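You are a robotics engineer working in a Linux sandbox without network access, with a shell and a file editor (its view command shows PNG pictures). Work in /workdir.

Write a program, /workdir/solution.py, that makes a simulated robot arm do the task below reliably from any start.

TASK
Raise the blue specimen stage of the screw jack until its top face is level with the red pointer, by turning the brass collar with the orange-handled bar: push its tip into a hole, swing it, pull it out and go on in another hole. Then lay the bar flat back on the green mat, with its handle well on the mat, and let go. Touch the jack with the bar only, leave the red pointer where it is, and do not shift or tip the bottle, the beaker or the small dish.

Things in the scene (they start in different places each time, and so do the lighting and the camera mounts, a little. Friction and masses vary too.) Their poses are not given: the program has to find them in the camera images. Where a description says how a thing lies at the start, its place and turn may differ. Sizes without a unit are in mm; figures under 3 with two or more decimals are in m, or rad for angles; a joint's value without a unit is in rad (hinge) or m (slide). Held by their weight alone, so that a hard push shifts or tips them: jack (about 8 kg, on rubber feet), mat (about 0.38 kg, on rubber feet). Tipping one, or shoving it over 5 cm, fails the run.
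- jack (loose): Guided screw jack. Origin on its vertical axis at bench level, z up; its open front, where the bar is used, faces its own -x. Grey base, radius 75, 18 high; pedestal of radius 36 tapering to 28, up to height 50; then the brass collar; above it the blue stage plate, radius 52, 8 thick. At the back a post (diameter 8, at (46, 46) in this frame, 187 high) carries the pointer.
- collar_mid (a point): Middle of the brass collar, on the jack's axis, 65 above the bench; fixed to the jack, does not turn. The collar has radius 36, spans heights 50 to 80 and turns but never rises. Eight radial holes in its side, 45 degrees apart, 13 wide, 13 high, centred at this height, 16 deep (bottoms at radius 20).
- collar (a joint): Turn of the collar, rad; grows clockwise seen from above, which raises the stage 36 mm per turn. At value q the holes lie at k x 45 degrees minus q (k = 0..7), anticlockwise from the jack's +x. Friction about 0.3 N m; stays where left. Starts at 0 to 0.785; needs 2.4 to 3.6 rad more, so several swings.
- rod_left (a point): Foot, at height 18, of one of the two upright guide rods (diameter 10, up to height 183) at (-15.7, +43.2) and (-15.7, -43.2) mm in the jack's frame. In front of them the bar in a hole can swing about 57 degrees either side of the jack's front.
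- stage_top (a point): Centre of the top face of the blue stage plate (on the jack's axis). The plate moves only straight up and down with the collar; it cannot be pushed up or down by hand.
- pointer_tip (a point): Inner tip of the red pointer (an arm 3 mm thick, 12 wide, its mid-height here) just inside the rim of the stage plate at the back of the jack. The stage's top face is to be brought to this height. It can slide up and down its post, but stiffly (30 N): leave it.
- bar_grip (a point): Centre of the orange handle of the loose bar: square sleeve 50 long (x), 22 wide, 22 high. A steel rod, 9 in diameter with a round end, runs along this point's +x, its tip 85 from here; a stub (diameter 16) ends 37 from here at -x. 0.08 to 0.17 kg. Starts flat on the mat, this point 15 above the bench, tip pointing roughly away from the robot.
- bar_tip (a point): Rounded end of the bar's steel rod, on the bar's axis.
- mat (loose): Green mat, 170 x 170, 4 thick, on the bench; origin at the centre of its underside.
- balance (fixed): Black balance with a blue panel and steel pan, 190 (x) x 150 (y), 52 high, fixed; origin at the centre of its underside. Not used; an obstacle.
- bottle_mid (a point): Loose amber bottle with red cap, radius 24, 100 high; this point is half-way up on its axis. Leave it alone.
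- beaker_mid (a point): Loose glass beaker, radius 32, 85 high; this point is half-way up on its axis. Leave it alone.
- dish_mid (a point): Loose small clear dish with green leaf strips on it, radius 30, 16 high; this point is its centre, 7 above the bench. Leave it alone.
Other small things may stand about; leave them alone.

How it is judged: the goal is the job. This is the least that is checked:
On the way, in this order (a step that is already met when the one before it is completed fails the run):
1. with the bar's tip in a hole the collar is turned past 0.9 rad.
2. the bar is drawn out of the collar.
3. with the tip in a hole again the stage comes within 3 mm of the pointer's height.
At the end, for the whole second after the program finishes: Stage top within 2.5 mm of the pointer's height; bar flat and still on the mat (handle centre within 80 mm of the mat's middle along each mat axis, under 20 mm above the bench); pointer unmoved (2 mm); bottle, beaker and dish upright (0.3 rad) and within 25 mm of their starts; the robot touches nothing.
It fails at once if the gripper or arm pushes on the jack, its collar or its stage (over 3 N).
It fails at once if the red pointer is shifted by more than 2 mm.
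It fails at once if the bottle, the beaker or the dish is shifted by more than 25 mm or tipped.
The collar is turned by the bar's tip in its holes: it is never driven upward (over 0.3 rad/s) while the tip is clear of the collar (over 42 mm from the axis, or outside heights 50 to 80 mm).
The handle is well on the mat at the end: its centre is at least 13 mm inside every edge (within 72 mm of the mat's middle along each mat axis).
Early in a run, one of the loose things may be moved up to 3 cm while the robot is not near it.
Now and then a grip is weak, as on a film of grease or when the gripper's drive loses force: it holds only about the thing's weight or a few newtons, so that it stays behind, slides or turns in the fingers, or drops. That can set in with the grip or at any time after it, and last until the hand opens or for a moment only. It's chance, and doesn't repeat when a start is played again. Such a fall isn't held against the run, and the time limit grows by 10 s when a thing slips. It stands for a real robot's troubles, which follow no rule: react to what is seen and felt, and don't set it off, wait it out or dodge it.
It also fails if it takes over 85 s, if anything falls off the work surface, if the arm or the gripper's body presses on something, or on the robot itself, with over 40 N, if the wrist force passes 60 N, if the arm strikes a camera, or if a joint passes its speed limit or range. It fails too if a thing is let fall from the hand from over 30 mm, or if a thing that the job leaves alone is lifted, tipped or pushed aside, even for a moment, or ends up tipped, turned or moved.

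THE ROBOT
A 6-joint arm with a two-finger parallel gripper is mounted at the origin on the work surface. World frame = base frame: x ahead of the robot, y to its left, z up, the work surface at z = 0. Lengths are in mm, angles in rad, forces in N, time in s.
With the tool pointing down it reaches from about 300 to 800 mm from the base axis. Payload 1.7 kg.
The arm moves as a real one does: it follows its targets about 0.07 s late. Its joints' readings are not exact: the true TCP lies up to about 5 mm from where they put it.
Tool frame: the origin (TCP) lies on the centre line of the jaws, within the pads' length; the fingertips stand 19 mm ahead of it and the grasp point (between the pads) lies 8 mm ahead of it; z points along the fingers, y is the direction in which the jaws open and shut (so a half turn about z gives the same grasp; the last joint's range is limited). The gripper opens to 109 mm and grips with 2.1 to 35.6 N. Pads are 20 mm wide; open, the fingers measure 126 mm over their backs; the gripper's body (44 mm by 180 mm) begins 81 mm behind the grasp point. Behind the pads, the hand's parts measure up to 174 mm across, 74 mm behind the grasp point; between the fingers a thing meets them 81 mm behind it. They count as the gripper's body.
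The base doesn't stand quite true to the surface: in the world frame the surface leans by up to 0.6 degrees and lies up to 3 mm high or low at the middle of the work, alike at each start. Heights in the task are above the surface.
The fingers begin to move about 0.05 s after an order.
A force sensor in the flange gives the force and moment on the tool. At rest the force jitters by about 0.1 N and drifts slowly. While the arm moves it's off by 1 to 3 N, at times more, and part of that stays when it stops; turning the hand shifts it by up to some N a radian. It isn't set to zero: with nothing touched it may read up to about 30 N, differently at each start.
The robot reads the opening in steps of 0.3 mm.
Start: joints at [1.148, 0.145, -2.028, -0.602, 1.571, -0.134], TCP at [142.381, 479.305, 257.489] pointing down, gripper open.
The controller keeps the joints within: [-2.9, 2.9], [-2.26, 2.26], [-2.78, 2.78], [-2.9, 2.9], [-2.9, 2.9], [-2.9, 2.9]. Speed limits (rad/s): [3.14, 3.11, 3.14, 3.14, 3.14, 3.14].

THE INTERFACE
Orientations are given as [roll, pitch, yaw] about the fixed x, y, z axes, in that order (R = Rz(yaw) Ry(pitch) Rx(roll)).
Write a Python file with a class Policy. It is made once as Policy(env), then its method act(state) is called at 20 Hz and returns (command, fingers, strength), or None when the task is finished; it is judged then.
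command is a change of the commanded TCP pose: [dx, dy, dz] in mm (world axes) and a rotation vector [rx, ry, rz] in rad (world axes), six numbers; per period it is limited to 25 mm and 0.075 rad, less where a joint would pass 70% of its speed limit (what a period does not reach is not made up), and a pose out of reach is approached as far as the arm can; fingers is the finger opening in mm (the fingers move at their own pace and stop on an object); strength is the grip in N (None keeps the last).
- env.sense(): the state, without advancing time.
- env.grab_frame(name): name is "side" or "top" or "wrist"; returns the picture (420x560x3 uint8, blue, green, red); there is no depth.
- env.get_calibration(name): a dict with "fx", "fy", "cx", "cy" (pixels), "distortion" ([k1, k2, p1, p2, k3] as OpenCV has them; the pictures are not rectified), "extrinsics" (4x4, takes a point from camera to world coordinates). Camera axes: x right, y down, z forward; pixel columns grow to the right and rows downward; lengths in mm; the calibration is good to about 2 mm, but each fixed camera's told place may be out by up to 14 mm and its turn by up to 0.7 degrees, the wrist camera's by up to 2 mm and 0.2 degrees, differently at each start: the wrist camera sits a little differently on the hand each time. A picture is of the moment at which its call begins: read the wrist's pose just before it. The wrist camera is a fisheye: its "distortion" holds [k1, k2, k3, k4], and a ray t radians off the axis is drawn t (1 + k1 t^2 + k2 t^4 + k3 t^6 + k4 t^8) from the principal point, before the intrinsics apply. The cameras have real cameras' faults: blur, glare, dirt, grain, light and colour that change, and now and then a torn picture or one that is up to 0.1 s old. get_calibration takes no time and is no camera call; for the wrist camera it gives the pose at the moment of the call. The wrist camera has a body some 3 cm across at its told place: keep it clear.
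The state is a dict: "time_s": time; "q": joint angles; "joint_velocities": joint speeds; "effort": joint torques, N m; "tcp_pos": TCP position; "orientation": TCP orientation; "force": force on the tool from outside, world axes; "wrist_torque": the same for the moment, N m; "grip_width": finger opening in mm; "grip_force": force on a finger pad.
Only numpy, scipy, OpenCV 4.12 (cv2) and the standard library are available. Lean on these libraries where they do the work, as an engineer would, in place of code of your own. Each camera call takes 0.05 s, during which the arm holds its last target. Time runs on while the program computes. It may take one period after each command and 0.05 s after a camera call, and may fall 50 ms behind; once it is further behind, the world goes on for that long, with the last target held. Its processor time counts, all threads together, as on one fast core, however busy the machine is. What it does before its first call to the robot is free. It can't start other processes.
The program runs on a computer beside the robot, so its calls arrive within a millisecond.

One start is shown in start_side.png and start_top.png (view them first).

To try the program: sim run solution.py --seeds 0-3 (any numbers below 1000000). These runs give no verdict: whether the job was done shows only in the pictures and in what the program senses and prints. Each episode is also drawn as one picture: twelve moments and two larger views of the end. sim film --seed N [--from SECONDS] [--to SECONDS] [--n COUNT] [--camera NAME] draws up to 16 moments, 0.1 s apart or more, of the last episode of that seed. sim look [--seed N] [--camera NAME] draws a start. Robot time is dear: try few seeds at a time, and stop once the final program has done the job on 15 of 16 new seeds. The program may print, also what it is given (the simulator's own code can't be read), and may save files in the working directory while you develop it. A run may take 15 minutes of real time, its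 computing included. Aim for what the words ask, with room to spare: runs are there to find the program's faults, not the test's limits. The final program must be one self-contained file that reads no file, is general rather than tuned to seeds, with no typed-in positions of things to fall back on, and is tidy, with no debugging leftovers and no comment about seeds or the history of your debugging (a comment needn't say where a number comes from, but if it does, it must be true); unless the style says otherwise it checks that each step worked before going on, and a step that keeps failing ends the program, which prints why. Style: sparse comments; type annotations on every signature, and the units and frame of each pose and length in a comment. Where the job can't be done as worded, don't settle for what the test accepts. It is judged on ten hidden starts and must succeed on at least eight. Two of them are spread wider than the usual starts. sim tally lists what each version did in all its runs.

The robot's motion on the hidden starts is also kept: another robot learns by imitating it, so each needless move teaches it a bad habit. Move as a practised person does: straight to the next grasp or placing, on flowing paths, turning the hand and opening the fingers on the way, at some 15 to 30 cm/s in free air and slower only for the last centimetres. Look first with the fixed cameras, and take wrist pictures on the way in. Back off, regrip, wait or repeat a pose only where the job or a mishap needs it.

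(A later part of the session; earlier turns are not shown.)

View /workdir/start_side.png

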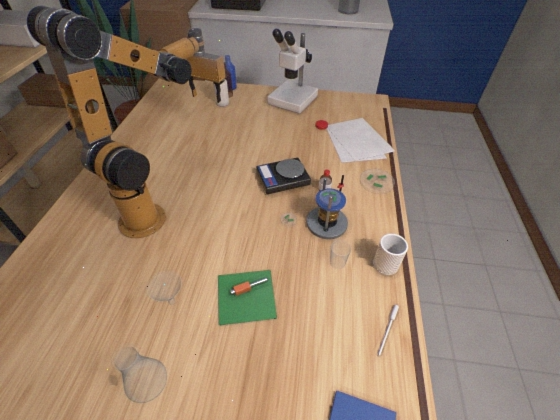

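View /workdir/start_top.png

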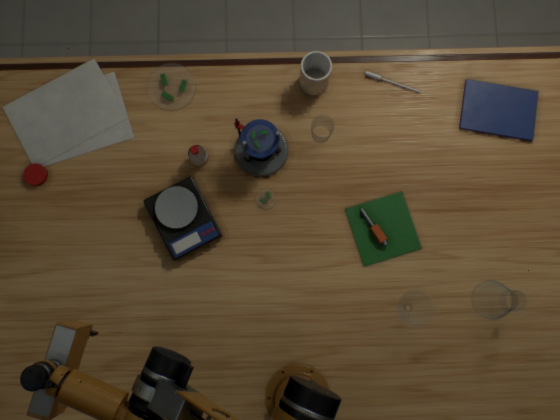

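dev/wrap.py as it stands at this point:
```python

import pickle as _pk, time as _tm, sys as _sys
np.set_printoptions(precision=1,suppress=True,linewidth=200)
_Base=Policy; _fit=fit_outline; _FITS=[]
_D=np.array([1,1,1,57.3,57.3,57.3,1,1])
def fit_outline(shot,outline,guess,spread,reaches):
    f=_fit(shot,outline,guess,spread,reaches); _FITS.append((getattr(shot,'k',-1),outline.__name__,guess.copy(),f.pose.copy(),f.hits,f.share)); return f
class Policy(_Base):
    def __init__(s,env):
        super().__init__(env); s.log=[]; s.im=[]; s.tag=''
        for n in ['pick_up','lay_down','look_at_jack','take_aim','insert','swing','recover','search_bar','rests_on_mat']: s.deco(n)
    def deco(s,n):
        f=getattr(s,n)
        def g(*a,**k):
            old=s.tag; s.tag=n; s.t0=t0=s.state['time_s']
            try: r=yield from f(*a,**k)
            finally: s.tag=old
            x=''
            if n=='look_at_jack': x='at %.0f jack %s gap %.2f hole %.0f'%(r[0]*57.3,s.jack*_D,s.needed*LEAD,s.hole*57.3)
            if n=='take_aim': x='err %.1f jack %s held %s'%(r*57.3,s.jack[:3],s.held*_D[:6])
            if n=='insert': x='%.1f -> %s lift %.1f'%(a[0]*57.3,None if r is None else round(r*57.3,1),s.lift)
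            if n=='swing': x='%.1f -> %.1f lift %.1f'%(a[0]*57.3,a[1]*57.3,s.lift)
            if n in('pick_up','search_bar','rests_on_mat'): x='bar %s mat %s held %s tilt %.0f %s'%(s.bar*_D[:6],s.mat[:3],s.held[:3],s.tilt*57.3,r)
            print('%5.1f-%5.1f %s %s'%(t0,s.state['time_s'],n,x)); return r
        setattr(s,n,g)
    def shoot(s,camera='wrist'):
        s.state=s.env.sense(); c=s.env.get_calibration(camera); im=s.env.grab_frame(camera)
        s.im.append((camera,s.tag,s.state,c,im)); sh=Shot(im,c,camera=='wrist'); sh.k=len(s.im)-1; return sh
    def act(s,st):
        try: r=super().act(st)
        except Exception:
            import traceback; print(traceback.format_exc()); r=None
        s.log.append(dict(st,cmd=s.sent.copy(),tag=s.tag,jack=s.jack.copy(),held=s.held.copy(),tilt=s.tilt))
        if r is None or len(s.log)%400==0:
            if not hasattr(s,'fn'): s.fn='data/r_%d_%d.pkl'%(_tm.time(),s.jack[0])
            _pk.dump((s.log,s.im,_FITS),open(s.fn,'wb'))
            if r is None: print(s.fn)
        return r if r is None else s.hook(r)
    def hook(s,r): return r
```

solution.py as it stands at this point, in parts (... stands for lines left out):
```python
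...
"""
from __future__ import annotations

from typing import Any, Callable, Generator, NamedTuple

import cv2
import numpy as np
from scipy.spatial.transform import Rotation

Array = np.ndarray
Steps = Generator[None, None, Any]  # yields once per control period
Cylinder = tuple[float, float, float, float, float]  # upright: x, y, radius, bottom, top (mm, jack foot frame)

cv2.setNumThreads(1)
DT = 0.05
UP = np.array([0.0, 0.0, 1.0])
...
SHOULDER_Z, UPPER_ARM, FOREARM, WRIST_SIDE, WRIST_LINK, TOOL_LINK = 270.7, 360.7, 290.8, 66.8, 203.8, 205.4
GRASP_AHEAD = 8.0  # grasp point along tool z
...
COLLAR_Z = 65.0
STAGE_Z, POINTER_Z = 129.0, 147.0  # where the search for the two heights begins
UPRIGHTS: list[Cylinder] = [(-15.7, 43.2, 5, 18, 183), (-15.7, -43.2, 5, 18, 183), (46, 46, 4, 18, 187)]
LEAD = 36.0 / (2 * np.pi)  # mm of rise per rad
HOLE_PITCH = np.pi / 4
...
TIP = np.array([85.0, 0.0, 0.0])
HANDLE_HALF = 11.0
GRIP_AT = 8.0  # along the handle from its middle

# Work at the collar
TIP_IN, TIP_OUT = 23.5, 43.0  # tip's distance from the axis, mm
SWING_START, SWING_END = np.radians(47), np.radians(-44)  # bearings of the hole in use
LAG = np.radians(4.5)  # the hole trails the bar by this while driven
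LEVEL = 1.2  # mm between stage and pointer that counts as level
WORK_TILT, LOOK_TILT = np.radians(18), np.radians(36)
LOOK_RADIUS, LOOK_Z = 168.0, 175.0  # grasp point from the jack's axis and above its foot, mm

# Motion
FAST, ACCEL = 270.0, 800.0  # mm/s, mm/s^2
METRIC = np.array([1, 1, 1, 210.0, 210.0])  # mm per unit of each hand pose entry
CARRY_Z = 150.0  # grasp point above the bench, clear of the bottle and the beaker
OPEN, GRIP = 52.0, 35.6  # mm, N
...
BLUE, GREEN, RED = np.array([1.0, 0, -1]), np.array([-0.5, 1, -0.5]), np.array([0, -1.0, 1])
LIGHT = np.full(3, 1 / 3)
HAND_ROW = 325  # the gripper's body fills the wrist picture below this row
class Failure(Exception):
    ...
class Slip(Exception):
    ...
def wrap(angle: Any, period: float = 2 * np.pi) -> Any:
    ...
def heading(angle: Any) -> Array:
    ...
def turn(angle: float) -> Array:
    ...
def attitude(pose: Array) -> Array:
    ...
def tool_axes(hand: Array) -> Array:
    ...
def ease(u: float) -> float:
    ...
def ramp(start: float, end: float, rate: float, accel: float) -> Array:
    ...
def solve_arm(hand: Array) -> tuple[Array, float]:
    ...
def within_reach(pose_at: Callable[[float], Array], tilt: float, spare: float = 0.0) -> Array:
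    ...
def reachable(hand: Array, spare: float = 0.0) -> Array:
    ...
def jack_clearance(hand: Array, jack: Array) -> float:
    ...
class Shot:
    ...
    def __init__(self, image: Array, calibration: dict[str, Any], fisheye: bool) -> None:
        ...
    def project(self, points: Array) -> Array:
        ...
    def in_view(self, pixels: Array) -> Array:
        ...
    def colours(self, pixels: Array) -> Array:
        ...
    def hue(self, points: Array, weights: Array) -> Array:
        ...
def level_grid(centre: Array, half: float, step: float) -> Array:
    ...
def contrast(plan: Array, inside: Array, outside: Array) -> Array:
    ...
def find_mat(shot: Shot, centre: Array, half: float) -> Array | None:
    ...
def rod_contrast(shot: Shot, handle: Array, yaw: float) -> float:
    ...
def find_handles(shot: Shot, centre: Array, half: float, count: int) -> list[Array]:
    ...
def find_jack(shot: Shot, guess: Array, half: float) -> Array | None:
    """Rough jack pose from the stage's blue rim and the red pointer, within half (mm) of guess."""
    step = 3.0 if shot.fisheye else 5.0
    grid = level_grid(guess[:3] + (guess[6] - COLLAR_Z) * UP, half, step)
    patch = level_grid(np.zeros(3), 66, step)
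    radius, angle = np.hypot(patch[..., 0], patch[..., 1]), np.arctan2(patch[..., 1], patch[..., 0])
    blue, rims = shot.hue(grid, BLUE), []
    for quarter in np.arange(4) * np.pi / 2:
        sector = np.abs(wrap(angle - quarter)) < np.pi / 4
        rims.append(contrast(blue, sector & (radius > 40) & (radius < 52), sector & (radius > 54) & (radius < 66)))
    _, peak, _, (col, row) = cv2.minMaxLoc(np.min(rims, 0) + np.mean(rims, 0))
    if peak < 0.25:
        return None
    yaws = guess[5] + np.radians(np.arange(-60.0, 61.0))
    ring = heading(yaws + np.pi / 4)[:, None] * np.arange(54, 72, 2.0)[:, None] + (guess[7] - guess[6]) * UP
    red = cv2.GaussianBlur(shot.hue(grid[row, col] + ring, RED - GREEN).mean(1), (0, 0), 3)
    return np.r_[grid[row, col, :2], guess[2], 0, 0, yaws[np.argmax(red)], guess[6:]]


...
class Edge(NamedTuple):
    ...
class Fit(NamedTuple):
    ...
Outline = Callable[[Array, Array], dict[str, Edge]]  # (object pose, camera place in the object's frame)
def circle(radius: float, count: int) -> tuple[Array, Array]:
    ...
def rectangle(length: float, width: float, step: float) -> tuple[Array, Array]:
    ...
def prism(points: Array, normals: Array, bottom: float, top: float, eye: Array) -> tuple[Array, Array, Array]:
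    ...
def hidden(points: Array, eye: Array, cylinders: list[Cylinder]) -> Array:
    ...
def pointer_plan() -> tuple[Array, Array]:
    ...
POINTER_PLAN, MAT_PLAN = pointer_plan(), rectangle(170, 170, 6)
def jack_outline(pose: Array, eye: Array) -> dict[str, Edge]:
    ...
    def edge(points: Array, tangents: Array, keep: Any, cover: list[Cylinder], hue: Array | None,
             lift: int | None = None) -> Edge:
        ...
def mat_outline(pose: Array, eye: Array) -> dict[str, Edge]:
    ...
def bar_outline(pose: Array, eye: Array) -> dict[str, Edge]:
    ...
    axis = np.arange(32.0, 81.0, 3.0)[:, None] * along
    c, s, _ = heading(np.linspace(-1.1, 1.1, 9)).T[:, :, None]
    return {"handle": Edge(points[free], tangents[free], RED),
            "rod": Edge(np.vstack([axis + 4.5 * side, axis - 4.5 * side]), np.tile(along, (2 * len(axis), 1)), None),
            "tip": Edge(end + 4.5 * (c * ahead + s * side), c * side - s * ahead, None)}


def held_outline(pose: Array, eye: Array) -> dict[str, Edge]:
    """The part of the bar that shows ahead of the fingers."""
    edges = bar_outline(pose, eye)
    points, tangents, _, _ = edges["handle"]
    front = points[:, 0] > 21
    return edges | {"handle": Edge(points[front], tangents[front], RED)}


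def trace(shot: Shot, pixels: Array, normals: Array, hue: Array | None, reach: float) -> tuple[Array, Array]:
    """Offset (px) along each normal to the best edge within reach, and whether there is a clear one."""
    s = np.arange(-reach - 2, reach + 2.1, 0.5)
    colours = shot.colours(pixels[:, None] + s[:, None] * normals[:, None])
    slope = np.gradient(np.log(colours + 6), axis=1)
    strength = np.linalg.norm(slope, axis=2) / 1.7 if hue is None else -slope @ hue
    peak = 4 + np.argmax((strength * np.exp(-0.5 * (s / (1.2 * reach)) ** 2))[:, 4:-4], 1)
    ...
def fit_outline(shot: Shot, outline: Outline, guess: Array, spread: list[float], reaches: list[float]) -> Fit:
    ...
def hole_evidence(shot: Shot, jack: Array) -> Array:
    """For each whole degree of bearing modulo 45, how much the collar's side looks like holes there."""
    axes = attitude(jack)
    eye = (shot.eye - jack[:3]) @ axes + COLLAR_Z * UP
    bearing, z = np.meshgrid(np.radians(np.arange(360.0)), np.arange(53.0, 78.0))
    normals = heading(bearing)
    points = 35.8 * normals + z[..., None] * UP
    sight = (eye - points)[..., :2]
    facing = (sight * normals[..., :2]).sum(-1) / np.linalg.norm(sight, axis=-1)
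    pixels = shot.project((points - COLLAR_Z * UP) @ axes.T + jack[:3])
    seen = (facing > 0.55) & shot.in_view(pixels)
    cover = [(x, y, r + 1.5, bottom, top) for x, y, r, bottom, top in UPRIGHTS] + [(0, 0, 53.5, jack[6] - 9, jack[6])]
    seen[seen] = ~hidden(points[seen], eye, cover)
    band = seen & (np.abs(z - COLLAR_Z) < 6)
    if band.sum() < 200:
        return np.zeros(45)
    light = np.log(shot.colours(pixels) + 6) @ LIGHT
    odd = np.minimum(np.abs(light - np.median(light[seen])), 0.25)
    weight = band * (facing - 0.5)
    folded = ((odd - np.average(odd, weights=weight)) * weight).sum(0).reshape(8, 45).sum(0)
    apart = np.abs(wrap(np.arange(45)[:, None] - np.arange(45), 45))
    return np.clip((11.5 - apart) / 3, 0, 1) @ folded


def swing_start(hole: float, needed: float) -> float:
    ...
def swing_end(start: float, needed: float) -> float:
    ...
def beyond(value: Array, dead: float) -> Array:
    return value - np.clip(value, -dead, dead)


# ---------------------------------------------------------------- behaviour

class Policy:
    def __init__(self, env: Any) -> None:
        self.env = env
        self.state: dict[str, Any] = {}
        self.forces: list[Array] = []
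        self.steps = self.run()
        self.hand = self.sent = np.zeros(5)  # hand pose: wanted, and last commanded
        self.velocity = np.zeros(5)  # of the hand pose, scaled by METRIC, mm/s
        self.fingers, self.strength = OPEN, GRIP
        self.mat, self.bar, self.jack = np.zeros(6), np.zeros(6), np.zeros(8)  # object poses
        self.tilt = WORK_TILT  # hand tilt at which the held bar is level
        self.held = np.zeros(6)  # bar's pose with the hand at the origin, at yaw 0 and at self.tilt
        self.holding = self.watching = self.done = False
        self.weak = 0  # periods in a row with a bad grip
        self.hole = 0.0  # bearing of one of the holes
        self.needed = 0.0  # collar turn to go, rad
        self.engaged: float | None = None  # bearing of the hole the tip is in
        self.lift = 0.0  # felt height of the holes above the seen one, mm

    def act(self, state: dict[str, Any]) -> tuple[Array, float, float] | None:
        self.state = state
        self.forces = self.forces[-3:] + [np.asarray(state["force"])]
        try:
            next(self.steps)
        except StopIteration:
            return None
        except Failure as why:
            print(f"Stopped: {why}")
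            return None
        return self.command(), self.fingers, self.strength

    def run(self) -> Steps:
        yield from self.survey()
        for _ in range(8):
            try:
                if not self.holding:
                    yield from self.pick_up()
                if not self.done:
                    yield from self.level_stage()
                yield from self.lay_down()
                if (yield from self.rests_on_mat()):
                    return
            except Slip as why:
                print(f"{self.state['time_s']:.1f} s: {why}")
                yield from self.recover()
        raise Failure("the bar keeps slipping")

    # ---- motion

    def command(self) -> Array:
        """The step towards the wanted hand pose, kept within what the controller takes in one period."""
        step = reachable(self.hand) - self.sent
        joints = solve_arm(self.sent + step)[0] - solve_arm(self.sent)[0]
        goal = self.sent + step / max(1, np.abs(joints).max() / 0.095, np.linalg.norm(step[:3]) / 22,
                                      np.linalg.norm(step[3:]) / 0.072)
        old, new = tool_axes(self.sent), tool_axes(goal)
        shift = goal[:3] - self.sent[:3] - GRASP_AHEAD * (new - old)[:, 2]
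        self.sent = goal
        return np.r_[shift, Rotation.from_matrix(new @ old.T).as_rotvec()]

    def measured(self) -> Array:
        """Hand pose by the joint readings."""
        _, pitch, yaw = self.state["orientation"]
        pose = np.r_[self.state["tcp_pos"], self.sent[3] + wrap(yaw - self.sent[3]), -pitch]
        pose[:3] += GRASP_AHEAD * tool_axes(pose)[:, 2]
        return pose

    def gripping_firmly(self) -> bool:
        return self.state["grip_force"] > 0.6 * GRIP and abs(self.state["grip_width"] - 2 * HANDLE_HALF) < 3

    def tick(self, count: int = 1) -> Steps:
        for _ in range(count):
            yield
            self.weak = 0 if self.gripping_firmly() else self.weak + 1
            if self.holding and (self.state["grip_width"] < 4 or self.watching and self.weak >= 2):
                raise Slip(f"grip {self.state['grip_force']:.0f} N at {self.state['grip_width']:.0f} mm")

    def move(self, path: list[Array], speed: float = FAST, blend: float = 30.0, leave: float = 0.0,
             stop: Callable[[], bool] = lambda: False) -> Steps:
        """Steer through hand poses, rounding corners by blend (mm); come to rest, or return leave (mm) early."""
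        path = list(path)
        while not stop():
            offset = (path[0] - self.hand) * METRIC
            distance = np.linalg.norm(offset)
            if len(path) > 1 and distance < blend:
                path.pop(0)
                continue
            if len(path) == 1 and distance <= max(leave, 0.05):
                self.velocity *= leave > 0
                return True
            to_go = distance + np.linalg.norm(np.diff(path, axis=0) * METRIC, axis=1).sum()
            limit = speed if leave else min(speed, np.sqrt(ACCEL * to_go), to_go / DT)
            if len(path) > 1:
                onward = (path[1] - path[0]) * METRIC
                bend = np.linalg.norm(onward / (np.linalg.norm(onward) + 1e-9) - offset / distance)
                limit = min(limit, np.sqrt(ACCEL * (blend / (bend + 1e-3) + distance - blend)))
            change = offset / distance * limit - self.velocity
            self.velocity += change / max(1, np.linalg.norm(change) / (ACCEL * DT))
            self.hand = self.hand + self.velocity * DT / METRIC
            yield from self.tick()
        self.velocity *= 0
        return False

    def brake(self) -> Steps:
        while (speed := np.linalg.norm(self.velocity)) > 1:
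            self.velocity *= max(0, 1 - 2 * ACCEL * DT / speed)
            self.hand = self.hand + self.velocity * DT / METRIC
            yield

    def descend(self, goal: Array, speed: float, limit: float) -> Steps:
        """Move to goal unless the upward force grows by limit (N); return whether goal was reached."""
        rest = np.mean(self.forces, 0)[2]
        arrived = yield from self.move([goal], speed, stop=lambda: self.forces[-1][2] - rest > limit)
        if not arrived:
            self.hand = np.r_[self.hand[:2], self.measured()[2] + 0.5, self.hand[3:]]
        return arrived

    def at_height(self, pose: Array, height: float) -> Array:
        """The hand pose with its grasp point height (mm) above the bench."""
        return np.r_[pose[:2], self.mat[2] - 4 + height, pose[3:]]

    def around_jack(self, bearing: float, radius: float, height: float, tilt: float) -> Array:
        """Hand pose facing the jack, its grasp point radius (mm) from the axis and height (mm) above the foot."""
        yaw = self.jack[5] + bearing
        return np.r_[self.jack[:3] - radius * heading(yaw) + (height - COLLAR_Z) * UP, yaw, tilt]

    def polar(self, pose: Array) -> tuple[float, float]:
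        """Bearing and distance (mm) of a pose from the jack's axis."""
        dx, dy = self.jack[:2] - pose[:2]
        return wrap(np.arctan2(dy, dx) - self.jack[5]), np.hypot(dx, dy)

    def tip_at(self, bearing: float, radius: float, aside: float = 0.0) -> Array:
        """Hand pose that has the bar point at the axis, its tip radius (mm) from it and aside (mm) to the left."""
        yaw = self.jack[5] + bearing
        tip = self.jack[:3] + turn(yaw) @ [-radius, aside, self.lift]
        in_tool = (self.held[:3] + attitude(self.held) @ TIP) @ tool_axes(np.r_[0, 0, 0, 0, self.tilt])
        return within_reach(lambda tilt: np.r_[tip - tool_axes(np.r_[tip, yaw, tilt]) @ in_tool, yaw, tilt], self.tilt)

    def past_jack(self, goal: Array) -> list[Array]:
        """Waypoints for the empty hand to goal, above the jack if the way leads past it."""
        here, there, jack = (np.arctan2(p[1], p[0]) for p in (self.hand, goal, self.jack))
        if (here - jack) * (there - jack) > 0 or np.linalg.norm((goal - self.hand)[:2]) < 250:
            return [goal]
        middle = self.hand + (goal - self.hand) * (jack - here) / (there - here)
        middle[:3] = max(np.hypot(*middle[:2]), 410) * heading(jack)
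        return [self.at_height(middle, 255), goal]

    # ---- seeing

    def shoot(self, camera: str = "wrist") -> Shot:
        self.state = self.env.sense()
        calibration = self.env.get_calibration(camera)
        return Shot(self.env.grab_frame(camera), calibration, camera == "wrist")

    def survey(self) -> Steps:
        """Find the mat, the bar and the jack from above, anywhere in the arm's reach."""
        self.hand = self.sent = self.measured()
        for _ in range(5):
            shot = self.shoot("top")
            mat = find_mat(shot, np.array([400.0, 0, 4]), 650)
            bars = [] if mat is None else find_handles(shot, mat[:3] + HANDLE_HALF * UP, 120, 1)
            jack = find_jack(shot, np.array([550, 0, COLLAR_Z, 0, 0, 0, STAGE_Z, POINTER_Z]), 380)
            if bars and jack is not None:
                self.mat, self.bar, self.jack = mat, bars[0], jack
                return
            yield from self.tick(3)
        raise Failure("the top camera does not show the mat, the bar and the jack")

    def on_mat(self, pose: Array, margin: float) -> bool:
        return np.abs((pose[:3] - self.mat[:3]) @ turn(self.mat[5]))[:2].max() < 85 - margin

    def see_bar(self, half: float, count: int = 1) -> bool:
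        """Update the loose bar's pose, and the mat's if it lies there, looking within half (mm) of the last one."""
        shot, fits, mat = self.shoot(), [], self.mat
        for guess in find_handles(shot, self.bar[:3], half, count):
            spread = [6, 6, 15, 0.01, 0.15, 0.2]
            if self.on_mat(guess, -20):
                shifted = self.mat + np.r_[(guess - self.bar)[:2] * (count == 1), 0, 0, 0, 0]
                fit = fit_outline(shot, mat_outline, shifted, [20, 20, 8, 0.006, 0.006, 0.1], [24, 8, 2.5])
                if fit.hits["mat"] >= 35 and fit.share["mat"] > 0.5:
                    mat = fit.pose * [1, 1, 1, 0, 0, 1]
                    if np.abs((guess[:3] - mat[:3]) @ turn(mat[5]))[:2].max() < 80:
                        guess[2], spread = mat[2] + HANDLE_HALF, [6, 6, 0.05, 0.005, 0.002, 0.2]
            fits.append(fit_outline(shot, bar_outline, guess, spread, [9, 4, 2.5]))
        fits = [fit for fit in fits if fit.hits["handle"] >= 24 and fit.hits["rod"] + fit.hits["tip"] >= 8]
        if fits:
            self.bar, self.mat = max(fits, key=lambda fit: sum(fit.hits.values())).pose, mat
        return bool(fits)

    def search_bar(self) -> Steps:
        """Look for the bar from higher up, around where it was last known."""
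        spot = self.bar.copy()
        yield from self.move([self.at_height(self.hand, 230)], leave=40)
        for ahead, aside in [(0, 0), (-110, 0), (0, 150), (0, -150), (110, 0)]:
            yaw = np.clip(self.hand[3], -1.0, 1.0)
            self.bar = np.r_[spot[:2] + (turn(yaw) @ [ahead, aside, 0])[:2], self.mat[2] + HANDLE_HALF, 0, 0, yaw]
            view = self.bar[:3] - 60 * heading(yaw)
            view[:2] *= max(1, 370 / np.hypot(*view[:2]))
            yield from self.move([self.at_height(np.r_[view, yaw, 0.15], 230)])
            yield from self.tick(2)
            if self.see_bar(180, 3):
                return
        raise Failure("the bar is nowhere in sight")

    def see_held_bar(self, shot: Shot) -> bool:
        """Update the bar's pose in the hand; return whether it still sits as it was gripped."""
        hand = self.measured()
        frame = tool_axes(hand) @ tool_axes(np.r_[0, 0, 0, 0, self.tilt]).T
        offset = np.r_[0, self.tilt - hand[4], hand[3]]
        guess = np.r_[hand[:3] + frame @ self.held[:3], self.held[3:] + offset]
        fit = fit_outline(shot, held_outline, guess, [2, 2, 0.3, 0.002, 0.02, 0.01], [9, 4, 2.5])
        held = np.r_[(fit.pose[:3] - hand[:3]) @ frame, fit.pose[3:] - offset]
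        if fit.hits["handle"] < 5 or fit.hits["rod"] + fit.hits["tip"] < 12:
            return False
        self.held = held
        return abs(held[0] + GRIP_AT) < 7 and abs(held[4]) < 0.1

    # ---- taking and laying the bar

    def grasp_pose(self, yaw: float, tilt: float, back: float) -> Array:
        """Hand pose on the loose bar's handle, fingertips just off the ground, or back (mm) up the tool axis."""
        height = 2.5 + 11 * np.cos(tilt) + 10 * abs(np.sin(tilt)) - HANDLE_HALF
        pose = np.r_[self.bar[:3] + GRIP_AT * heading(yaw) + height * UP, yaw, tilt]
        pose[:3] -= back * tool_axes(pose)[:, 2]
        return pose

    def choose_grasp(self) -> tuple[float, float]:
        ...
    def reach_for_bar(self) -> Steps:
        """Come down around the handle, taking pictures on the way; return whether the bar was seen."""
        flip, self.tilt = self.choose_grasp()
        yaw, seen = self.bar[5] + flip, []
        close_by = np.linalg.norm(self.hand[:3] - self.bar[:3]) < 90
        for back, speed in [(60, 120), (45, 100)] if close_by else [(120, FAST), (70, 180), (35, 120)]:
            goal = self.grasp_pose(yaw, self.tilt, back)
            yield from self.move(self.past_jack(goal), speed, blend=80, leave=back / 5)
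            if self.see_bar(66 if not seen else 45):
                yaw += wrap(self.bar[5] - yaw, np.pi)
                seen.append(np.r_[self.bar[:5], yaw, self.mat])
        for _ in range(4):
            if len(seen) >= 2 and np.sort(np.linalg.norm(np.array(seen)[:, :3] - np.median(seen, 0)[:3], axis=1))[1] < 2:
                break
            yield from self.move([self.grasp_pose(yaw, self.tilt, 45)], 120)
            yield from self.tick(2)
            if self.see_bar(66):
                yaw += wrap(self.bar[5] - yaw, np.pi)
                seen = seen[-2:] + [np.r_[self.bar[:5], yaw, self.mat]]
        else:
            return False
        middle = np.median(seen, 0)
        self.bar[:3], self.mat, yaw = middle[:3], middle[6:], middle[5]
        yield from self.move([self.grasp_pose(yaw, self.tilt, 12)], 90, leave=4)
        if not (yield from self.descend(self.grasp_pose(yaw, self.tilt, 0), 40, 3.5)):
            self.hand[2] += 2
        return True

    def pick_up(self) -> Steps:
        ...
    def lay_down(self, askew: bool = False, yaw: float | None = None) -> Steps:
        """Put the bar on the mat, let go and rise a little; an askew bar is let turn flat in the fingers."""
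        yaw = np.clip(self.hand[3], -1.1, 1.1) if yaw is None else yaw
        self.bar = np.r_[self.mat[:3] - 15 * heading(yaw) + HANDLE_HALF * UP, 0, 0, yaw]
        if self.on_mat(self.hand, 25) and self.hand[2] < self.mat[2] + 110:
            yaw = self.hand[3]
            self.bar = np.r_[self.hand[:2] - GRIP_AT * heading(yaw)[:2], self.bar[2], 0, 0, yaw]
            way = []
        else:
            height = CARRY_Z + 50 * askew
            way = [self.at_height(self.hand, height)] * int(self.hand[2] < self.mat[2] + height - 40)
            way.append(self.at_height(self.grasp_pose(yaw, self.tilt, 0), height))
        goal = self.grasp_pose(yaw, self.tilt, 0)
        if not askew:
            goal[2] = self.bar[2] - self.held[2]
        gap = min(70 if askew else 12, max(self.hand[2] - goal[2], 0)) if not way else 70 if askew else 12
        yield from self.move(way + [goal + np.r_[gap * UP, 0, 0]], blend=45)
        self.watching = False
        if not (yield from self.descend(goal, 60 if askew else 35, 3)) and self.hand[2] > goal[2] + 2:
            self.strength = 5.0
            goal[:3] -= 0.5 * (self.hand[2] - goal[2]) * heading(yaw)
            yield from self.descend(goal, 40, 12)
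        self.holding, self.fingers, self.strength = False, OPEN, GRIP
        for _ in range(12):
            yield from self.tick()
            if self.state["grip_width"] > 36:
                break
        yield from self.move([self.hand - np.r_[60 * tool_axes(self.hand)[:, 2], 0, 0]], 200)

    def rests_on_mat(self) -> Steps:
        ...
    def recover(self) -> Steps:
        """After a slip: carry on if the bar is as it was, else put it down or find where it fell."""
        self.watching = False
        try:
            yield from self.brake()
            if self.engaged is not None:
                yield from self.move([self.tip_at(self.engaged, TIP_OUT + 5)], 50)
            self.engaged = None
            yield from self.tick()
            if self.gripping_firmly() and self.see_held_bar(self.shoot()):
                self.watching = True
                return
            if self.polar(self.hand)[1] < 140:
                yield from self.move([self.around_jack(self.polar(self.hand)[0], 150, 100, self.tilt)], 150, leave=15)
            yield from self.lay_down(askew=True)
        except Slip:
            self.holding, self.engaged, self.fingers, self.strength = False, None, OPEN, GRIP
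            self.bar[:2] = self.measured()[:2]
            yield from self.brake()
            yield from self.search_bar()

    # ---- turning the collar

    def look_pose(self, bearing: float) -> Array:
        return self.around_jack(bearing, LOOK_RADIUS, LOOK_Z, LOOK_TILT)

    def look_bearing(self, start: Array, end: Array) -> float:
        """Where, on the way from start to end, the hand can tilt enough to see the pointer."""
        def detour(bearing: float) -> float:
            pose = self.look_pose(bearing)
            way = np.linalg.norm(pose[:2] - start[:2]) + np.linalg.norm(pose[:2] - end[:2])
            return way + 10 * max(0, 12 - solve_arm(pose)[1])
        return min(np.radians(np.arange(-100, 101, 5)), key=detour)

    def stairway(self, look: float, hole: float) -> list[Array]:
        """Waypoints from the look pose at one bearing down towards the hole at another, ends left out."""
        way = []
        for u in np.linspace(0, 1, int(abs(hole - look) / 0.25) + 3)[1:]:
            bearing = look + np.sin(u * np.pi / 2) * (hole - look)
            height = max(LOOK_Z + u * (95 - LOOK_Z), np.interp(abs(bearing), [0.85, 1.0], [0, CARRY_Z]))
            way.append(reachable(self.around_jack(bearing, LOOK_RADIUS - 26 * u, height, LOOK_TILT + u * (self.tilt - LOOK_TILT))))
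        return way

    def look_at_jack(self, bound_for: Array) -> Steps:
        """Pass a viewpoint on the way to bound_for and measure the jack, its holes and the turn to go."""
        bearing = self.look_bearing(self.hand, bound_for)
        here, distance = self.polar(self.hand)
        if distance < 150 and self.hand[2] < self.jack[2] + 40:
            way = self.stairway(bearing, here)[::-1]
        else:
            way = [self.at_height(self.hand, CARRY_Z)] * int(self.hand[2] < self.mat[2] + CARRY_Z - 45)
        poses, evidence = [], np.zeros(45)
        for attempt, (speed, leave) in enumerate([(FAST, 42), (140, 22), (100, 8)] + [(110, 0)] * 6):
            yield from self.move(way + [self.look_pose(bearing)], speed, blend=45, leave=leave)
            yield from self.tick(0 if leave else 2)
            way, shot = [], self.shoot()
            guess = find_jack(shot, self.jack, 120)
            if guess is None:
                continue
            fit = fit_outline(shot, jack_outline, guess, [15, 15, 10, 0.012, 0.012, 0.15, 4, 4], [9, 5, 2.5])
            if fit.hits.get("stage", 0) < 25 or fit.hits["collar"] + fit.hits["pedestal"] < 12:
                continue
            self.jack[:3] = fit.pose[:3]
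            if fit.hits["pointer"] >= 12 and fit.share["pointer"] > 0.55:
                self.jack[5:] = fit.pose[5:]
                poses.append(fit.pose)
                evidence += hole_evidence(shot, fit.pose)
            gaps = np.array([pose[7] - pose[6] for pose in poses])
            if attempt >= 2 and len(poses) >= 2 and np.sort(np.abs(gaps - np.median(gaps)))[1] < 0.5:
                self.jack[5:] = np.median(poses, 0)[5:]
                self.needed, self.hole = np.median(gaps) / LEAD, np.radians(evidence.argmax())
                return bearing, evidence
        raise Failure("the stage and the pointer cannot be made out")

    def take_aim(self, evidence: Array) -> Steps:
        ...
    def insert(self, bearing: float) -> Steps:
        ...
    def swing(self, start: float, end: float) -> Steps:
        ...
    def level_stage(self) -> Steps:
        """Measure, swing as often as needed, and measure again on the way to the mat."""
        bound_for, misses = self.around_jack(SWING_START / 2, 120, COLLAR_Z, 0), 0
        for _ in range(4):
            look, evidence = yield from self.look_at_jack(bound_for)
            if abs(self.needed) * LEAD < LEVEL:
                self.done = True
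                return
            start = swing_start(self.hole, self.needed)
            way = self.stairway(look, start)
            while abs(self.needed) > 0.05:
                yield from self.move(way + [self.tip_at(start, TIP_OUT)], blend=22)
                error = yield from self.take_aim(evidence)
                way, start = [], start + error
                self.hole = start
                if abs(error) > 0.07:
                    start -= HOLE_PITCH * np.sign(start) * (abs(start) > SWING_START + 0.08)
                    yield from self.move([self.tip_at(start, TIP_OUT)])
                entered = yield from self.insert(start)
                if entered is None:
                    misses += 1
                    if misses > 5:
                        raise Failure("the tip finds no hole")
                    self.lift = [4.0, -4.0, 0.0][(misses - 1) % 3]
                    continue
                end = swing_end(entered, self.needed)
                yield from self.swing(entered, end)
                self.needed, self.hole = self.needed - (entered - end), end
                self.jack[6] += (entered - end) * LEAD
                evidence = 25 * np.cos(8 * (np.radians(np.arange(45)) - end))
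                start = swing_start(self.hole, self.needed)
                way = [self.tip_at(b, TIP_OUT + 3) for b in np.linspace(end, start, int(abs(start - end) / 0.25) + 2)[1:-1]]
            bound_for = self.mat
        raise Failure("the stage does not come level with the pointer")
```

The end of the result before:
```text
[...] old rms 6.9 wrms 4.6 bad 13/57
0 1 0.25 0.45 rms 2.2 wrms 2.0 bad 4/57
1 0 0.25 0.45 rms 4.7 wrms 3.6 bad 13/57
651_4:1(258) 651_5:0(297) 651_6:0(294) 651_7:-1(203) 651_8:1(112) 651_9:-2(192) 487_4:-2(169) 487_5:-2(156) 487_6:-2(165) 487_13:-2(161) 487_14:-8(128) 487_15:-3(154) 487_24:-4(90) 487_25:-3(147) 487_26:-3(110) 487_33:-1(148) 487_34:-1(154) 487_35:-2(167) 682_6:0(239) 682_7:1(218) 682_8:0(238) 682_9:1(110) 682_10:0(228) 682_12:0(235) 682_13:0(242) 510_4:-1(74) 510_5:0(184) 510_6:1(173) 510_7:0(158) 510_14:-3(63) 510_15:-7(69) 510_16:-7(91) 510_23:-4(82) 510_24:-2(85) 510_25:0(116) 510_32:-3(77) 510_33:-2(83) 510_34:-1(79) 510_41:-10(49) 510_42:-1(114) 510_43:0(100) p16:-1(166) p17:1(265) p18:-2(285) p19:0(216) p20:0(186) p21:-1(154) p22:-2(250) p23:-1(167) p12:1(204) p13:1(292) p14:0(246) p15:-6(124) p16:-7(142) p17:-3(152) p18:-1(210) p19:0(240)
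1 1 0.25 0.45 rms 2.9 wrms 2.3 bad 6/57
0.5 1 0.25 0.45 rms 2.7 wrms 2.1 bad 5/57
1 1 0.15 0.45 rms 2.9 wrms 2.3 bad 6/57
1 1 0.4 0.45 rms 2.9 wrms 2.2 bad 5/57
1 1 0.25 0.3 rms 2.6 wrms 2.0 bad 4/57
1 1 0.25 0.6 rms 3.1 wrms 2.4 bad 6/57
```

```bash
cd /workdir; python3 - <<'E'
s=open('solution.py').read()
def rep(a,b,n=1):
    global s
    assert s.count(a)>=1,a
    s=s.replace(a,b)
def between(a,b,new):
    global s
    i=s.index(a); j=s.index(b,i) if b else len(s); s=s[:i]+new+s[j:]
between("    seen = (facing > 0.55)","    apart = np.abs(wrap(np.arange(45)",'''    seen = (facing > 0.4) & shot.in_view(pixels)
    cover = [(x, y, r + 1.5, bottom, top) for x, y, r, bottom, top in UPRIGHTS] + [(0, 0, 53.5, jack[6] - 9, jack[6])]
    seen[seen] = ~hidden(points[seen], eye, cover)
    band, colour = np.abs(z - COLLAR_Z) < 6.5, np.log(shot.colours(pixels) + 6)
    light, blue = colour @ LIGHT, colour @ BLUE
    if seen.any():
        seen &= np.average(blue, 0, band) < 0.55 * np.median(blue[seen])  # brass, not the bar's rod
    if (seen & band).sum() < 200:
        return np.zeros(45)
    flanks = seen & (np.abs(z - COLLAR_Z) > 8.5)
    total, count = gaussian_filter1d([(light * flanks).sum(0), flanks.sum(0) * 1.0], 5, mode="wrap")
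    odd = np.minimum(np.abs(light - (total + 0.05 * np.median(light[seen])) / (count + 0.05)), 0.25)
    weight = (seen & band) * (facing - 0.35)
    folded = ((odd - np.average(odd, weights=weight)) * weight).sum(0).reshape(8, 45).sum(0)
''')
rep("from scipy.spatial","from scipy.ndimage import gaussian_filter1d\nfrom scipy.spatial")
between("    red = cv2.GaussianBlur(shot.hue(grid[row, col] + ring","\n\n# ----",'''    red = gaussian_filter1d(shot.hue(grid[row, col] + ring, RED - GREEN).mean(1), 3)
    red = (red - np.median(red)) * np.exp(-0.5 * ((yaws - guess[5]) / 0.6) ** 2)
    yaw = yaws[red.argmax()] if red.max() > 0.12 else guess[5]
    return np.r_[grid[row, col, :2], guess[2], 0, 0, yaw, guess[6:]]
''')
between("def held_outline","def trace",'''def held_outline(pose: Array, eye: Array) -> dict[str, Edge]:
    """The part of the bar that shows ahead of the fingers."""
    plan, normals = rectangle(49.6, 21.6, 1.2)
    points, tangents, near = prism(plan, normals, -10.6, 10.6, eye)
    front = normals[:, 0] > 0.5
    free = (points[:, 0] > 19) & ~(front & near & (np.abs(points[:, 1]) < 6.5))
    return bar_outline(pose, eye) | {"handle": Edge(points[free], tangents[free], RED)}


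''')
rep('''WORK_TILT, LOOK_TILT = np.radians(18), np.radians(36)
LOOK_RADIUS, LOOK_Z = 168.0, 175.0''','''WORK_TILT, LOOK_TILT = np.radians(18), np.radians(39)
LOOK_ASIDE = 0.24  # the hand yaws this far left of the jack, so that the bar does not hide it
LOOK_RADIUS, LOOK_Z = 160.0, 182.0''')
between("    def descend(","    def at_height",'''    def descend(self, goal: Array, speed: float, limit: float) -> Steps:
        """Move to goal unless the upward force grows by limit (N), then ease off; return the height left (mm)."""
        rest = np.mean(self.forces, 0)[2]
        if (yield from self.move([goal], speed, stop=lambda: self.forces[-1][2] - rest > limit)):
            yield from self.tick(2)
        else:
            self.hand = self.hand + np.r_[speed * 2 * DT * UP, 0, 0]
        for _ in range(8):
            if self.forces[-1][2] - rest < limit:
                break
            self.hand = self.hand + np.r_[0.6 * UP, 0, 0]
            yield from self.tick()
        return self.hand[2] - goal[2]

''')
rep("height = 2.5 + 11 * np.cos","height = 4.5 + 11 * np.cos")
rep('''        if not (yield from self.descend(self.grasp_pose(yaw, self.tilt, 0), 40, 3.5)):
            self.hand[2] += 2
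''','''        yield from self.descend(self.grasp_pose(yaw, self.tilt, 0), 40, 3.5)
''')
rep("if not (yield from self.descend(goal, 60 if askew else 35, 3)) and self.hand[2] > goal[2] + 2:","if (yield from self.descend(goal, 50 if askew else 30, 3.5)) > 10:")
between("    def see_held_bar","    # ---- taking",'''    def see_held_bar(self, shot: Shot) -> Array | None:
        """The bar's pose in the hand, like self.held, or None unless it still sits much as it was gripped."""
        hand = self.measured()
        frame = tool_axes(hand) @ tool_axes(np.r_[0, 0, 0, 0, self.tilt]).T
        offset = np.r_[0, self.tilt - hand[4], hand[3]]
        guess = np.r_[hand[:3] + frame @ self.held[:3], self.held[3:] + offset]
        fit = fit_outline(shot, held_outline, guess, [2, 2, 0.3, 0.002, 0.03, 0.01], [9, 4, 2.5])
        held = np.r_[(fit.pose[:3] - hand[:3]) @ frame, fit.pose[3:] - offset]
        seen = fit.hits["handle"] >= 3 and fit.hits["rod"] >= 8 and fit.hits["tip"] >= 3
        return held if seen and abs(held[0] + GRIP_AT) < 7 and abs(held[4]) < 0.08 else None

''')
rep("self.see_held_bar(self.shoot()):","self.see_held_bar(self.shoot()) is not None:")
between("    def look_pose","    def look_bearing",'''    def look_pose(self, bearing: float) -> Array:
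        return self.around_jack(bearing, LOOK_RADIUS, LOOK_Z, LOOK_TILT) + [0, 0, 0, LOOK_ASIDE, 0]

''')
between("    def stairway",None,'''    def stairway(self, look: float, hole: float, start: float = 0.0, end: float = 1.0) -> list[Array]:
        """Waypoints from the look pose at one bearing (0) down to just before the hole at another (1)."""
        way = []
        for u in np.linspace(start, end, int((abs(hole - look) / 0.25 + 2) * (end - start)) + 2)[1:]:
            bearing = look + np.sin(u * np.pi / 2) * (hole - look)
            height = max(LOOK_Z + u * (95 - LOOK_Z), np.interp(abs(bearing), [0.85, 1.0], [0, CARRY_Z]))
            pose = self.around_jack(bearing, LOOK_RADIUS - 18 * u, height, LOOK_TILT + u * (self.tilt - LOOK_TILT))
            way.append(reachable(pose + [0, 0, 0, LOOK_ASIDE * (1 - u), 0]))
        return way

    def look_at_jack(self, bound_for: Array) -> Steps:
        """Measure the jack, its holes and the turn to go from a viewpoint on the way; return its bearing."""
        bearing = self.look_bearing(self.hand, bound_for)
        here, distance = self.polar(self.hand)
        if distance < 150 and self.hand[2] < self.jack[2] + 40:
            way = self.stairway(bearing, here)[::-1]
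        else:
            way = [self.at_height(self.hand, CARRY_Z)] * int(self.hand[2] < self.mat[2] + CARRY_Z - 45)
        poses, unseen, self.holes = [], 0, np.zeros(45)
        for attempt, (speed, leave) in enumerate([(FAST, 42), (140, 22), (100, 8)] + [(110, 0)] * 6):
            yield from self.move(way + [self.look_pose(bearing)], speed, blend=45, leave=leave)
            yield from self.tick(0 if leave else 2)
            way, shot = [], self.shoot()
            if unseen == attempt and self.see_held_bar(shot) is None:
                unseen += 1
                if unseen == 3:
                    raise Slip("the bar has moved in the fingers")
            guess = find_jack(shot, self.jack, 120)
            if guess is None:
                continue
            fit = fit_outline(shot, jack_outline, guess, [15, 15, 10, 0.012, 0.012, 0.15, 4, 4], [9, 5, 2.5])
            if fit.hits.get("stage", 0) < 25 or fit.hits["collar"] + fit.hits["pedestal"] < 12:
                continue
            self.jack[:3] = fit.pose[:3]
            if fit.hits["pointer"] >= 12 and fit.share["pointer"] > 0.55:
                self.jack[5:] = fit.pose[5:]
                poses.append(fit.pose)
                self.holes += hole_evidence(shot, fit.pose)
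            gaps = np.array([pose[7] - pose[6] for pose in poses])
            if attempt >= 2 and len(poses) >= 2 and np.sort(np.abs(gaps - np.median(gaps)))[1] < 0.5:
                self.jack[5:] = np.median(poses, 0)[5:]
                self.needed = np.median(gaps) / LEAD
                return bearing
        raise Failure("the stage and the pointer cannot be made out")

    def see_collar(self, shot: Shot, reaches: list[float]) -> Array | None:
        """Add to what is known of the holes; return the collar's middle as this picture has it."""
        fit = fit_outline(shot, jack_outline, self.jack, [8, 8, 4, 0.008, 0.008, 0.02, 0.3, 0.3], reaches)
        if fit.hits["collar"] + fit.hits["pedestal"] < 12 or sum(fit.hits.values()) < 40:
            return None
        self.holes += hole_evidence(shot, fit.pose)
        return fit.pose[:3]

    def next_hole(self) -> float:
        return swing_start(np.radians(self.holes.argmax()), self.needed)

    def take_aim(self, bearing: float) -> Steps:
        """At rest before a hole: check the bar, refine the jack's place and return the hole's bearing."""
        for _ in range(3):
            yield from self.tick(2)
            shot = self.shoot()
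            if (held := self.see_held_bar(shot)) is not None:
                break
        else:
            raise Slip("the bar has moved in the fingers")
        self.held = held
        if (middle := self.see_collar(shot, [10, 5, 2.5])) is not None:
            self.jack[:3] = middle
        hole = bearing + wrap(np.radians(self.holes.argmax()) - bearing, HOLE_PITCH)
        if abs(hole) > BEARING_LIMIT:
            hole -= np.copysign(HOLE_PITCH, hole)
        if abs(hole - bearing) > 0.06:
            yield from self.move(self.arc(bearing, hole))
            yield from self.tick(2)
        return hole

    def arc(self, start: float, end: float) -> list[Array]:
        """Waypoints that take the tip round the collar, to just before the hole at bearing end."""
        between = np.linspace(start, end, int(abs(end - start) / 0.25) + 2)[1:-1]
        return [self.tip_at(bearing, TIP_OUT + 3) for bearing in between] + [self.tip_at(end, TIP_OUT)]

    def insert(self, bearing: float) -> Steps:
        """Push the tip in, giving way to side forces and feeling along the collar if it meets no hole.

        Returns the bearing of the hole entered, or None.
        """
        rest, aside, speed, radius = np.mean(self.forces, 0), 0.0, 0.0, TIP_OUT
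        blocked, surface, sweep = 0, 0.0, 0.0
        offset = self.hand - self.tip_at(bearing, radius)
        for count in range(1, 90):
            force = (self.forces[-1] - rest) @ turn(self.jack[5] + bearing)
            give = np.clip(0.07 * beyond(force[1:], 1.5), -0.4, 0.4)
            aside, self.lift = aside + give[0], np.clip(self.lift + give[1], -8, 8)
            speed = min(speed + 12, 40 * np.clip(1 + beyond(force[0], 1.5) / 5, -0.3, 1))
            radius = max(radius - speed * DT, TIP_IN)
            blocked += force[0] < -3 and radius > TIP_IN + 5
            if blocked == 8 and not sweep:
                surface, sweep = radius, -np.copysign(0.4, force[1] if abs(force[1]) > 1 else bearing)
            if sweep and radius > surface - 2 and force[0] < -3:
                sweep = -np.copysign(sweep, bearing) if abs(bearing) > BEARING_LIMIT else sweep
                bearing += sweep * DT
            self.hand, self.engaged = self.tip_at(bearing, radius, aside) + offset * (1 - ease(count / 4)), bearing
            yield from self.tick()
            if radius == TIP_IN or radius < TIP_IN + 3 and speed < 5:
                return bearing - aside / 33
        yield from self.move([self.tip_at(bearing, TIP_OUT, aside)], 60)
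        self.engaged = None
        return None

    def swing(self, start: float, end: float) -> Steps:
        """Drive the hole from one bearing to another and draw the bar out; return whether it felt the load."""
        rest, radius, sign, loads = np.mean(self.forces, 0), TIP_IN, np.sign(end - start), []
        offset = self.hand - self.tip_at(start, radius)
        for count, bearing in enumerate(ramp(start, end + sign * LAG, 1.0, 3.0), 1):
            force = (self.forces[-1] - rest) @ turn(self.jack[5] + bearing)
            if np.linalg.norm(force) > 35:
                raise Slip("the bar has jammed in the collar")
            loads.append(sign * force[1])
            give = np.clip(0.04 * beyond(force, 6), -0.3, 0.3)
            radius, self.lift = np.clip(radius - give[0], TIP_IN, TIP_IN + 4), self.lift + give[2]
            self.hand = self.tip_at(bearing, radius) + offset * (1 - ease(count / 6))
            self.engaged = bearing - sign * min(LAG, abs(bearing - start))
            yield from self.tick()
        yield from self.tick(2)
        yield from self.move([self.tip_at(end, TIP_IN + 3), self.tip_at(end, TIP_OUT + 3)], 70, blend=4, leave=6)
        self.engaged = None
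        return np.percentile(loads, 70) > 3

    def turn_collar(self, look: float) -> Steps:
        """From the look pose, swing until the turn to go is used up or a swing cannot be trusted."""
        for start, end in [(0, 0.35), (0.35, 0.7)]:
            yield from self.move(self.stairway(look, self.next_hole(), start, end), 220, blend=22, leave=15)
            self.see_collar(self.shoot(), [14, 6, 2.5])
        hole = self.next_hole()
        way = self.stairway(look, hole, 0.7) + [self.tip_at(hole, TIP_OUT)]
        while True:
            yield from self.move(way, blend=22)
            hole = yield from self.take_aim(hole)
            if (start := (yield from self.insert(hole))) is None:
                self.lift = -4.0 if self.lift > 2 else 4.0 if self.lift > -2 else 0.0
                return
            end = swing_end(start, self.needed)
            if not (yield from self.swing(start, end)):
                return
            self.needed -= start - end
            self.jack[6] += (start - end) * LEAD
            if abs(self.needed) < 0.05:
                return
            self.holes = 25 * np.cos(8 * (np.radians(np.arange(45)) - end))
            hole = swing_start(end, self.needed)
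            way = self.arc(end, hole)

    def level_stage(self) -> Steps:
        """Measure, turn the collar, and measure again on the way to the mat."""
        collar = self.around_jack(SWING_START / 2, 120, COLLAR_Z, 0)
        for attempt in range(5):
            look = yield from self.look_at_jack(self.mat if attempt and abs(self.needed) < 0.05 else collar)
            if abs(self.needed) * LEAD < LEVEL:
                self.done = True
                return
            yield from self.turn_collar(look)
        raise Failure("the stage does not come level with the pointer")
''')
rep("        self.hole = 0.0  # bearing of one of the holes\n","        self.holes = np.zeros(45)  # evidence for holes at each degree of bearing, modulo 45\n")
rep("LAG = np.radians(4.5)","BEARING_LIMIT = np.radians(51)  # the guide rods stop the bar at 57 degrees\nLAG = np.radians(4.5)")
open('solution.py','w').write(s)
w=open('dev/wrap.py').read()
w=w.replace("(r[0]*57.3,s.jack*_D,s.needed*LEAD,s.hole*57.3)","(r*57.3,s.jack*_D,s.needed*LEAD,s.holes.argmax())").replace("x='err %.1f jack %s held %s'%(r*57.3,","x='%.1f->%.1f jack %s held %s'%(a[0]*57.3,r*57.3,").replace("x='%.1f -> %.1f lift %.1f'%(a[0]*57.3,a[1]*57.3,s.lift)","x='%.1f -> %.1f lift %.1f %s'%(a[0]*57.3,a[1]*57.3,s.lift,r)")
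w=w.replace("    def hook(s,r): return r","    def hook(s,r): return r")
w=w.replace("        return r if r is None else s.hook(r)","        return r if r is None or st['time_s']>60 else s.hook(r)").replace("try: r=super().act(st)","try: r=super().act(st) if st['time_s']<55 else None")
open('dev/wrap.py','w').write(w)
E
cat > dev/held.py <<'E'
import sys,pickle,glob; sys.path.insert(0,'.')
from solution import *
np.set_printoptions(precision=1,suppress=True,linewidth=200)
for f in sys.argv[1:]:
    log,im,fits=pickle.load(open(f,'rb')); P=Policy(None); R=[]
    for k,(n,tag,st,c,i) in enumerate(im[:22]):
        if tag not in('look_at_jack','take_aim',''): continue
        l=[l for l in log if l['time_s']<=st['time_s']]
        if not l or n!='wrist': continue
        l=l[-1]; P.state=st; P.sent=l['cmd']; P.tilt=l['tilt']; P.held=l['held']*[1,0,1,0,0,0]
        import solution; o=solution.fit_outline; H=[]
        solution.fit_outline=lambda *a:(H.append(o(*a)),H[-1])[1]; h=P.see_held_bar(Shot(i,c,True)); solution.fit_outline=o
        print(f[-7:-4],k,tag[:4],None if h is None else np.r_[h[:3],h[4:]*57.3,(h[:3]+attitude(h)@TIP)],list(H[0].hits.values()))
E
python3 dev/held.py data/r_*.pkl
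```

```text
651 4 look [-8.4  0.1 -5.6  1.7 -0.2 76.6 -0.2 -8. ] [24, 17, 5]
651 5 look [-8.4  0.1 -5.6  2.1  0.1 76.5  0.3 -8.6] [24, 18, 7]
651 6 look [-8.5 -0.2 -5.5  2.3 -0.7 76.5 -1.2 -8.9] [27, 16, 5]
651 7 take [-7.9 -0.  -5.6  0.3  0.  77.1  0.  -6.1] [23, 33, 9]
651 8 take [-7.9 -0.1 -5.6  0.4 -0.  77.1 -0.1 -6.2] [23, 32, 5]
651 9 take [-7.9 -0.2 -5.6 -0.3 -0.2 77.1 -0.5 -5.2] [23, 19, 6]
487 4 look [-7.   0.3 -4.6 -1.3 -0.1 78.   0.2 -2.6] [11, 27, 5]
487 5 look [-6.3  0.6 -5.  -0.2 -0.1 78.7  0.4 -4.8] [12, 24, 6]
487 6 look [-6.8  0.4 -4.8 -1.1 -0.  78.2  0.4 -3.2] [13, 27, 8]
487 7 take [-6.5  0.2 -4.3 -0.3  0.2 78.5  0.6 -3.7] [14, 24, 3]
487 8 take [-6.5  0.2 -4.2 -1.1  0.1 78.4  0.3 -2.5] [14, 21, 7]
487 9 take [-6.5  0.2 -4.2 -1.   0.1 78.5  0.4 -2.7] [11, 27, 9]
487 13 look [-5.5  0.5 -4.7 -0.9 -0.3 79.5  0.  -3.3] [13, 27, 5]
487 14 look [-5.6  0.5 -4.7 -1.  -0.3 79.4  0.1 -3.3] [13, 25, 5]
487 15 look [-10.4   0.3  -2.4   1.2   0.   74.6   0.3  -4.1] [9, 26, 3]
487 16 take None [14, 30, 0]
487 17 take [-5.3  0.3 -3.6 -0.5 -0.  79.7  0.2 -2.8] [13, 31, 8]
487 18 take [-5.2  0.2 -3.6 -0.7 -0.  79.8  0.2 -2.5] [13, 30, 9]
682 4 look [-9.4 -0.5 -4.9  2.3  0.4 75.6  0.  -8.3] [24, 26, 6]
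682 5 look [-8.9 -0.7 -4.8 -1.4 -0.1 76.1 -0.9 -2.8] [8, 20, 9]
682 6 look [-9.3 -0.6 -4.8  2.1  0.2 75.6 -0.3 -7.9] [22, 21, 7]
682 7 look [-9.3 -0.5 -4.8  1.9  0.3 75.7 -0.1 -7.7] [23, 22, 8]
682 8 take [-8.9 -0.6 -5.  -0.1  0.1 76.1 -0.4 -4.7] [20, 21, 6]
682 9 take [-8.9 -0.6 -5.   0.1  0.1 76.1 -0.5 -5.1] [22, 23, 6]
682 10 take [-8.5 -0.8 -4.9 -1.7  0.1 76.4 -0.7 -2.4] [21, 22, 4]
682 11 look [-8.6 -0.4 -5.  -0.1 -0.3 76.3 -1.  -4.9] [27, 23, 7]
682 12 look [-8.7 -0.7 -5.  -0.  -0.1 76.3 -0.8 -5. ] [25, 22, 8]
682 13 look [-8.8 -0.7 -5.   0.2 -0.1 76.2 -0.9 -5.3] [24, 18, 9]
510 4 look [-7.7  0.8 -6.4 -0.6 -0.2 77.3  0.5 -5.5] [4, 32, 7]
510 5 look [-8.6  0.8 -6.2  0.4  0.2 76.4  1.  -6.8] [23, 31, 4]
510 6 look [-8.6  0.7 -6.2  0.6  0.3 76.3  1.2 -7.2] [25, 26, 7]
510 7 look [-8.6  0.5 -6.2  0.5  0.3 76.3  0.9 -6.9] [27, 26, 6]
510 8 take [-8.4  0.9 -6.2 -1.5 -0.2 76.6  0.5 -3.9] [11, 17, 9]
510 9 take [-8.3  0.8 -6.2 -1.2 -0.3 76.6  0.4 -4.4] [12, 18, 9]
510 10 take [-8.3  0.7 -6.2 -1.2 -0.2 76.6  0.4 -4.4] [11, 18, 9]
510 14 look [-9.7  0.6 -5.3 -0.8 -0.3 75.3  0.2 -4.1] [12, 31, 5]
510 15 look [-9.8  0.6 -5.2 -0.9 -0.3 75.2  0.2 -3.9] [13, 32, 5]
510 16 look [-9.8  0.6 -5.2 -0.7 -0.2 75.2  0.3 -4.2] [13, 32, 4]
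510 17 take [-8.6  0.7 -5.6 -2.1 -0.3 76.4  0.2 -2.5] [11, 20, 9]
510 18 take [-8.6  0.7 -5.6 -2.2 -0.3 76.3  0.2 -2.4] [12, 20, 9]
510 19 take [-8.7  0.7 -5.6 -2.2 -0.4 76.3  0.1 -2.4] [13, 20, 9]
```

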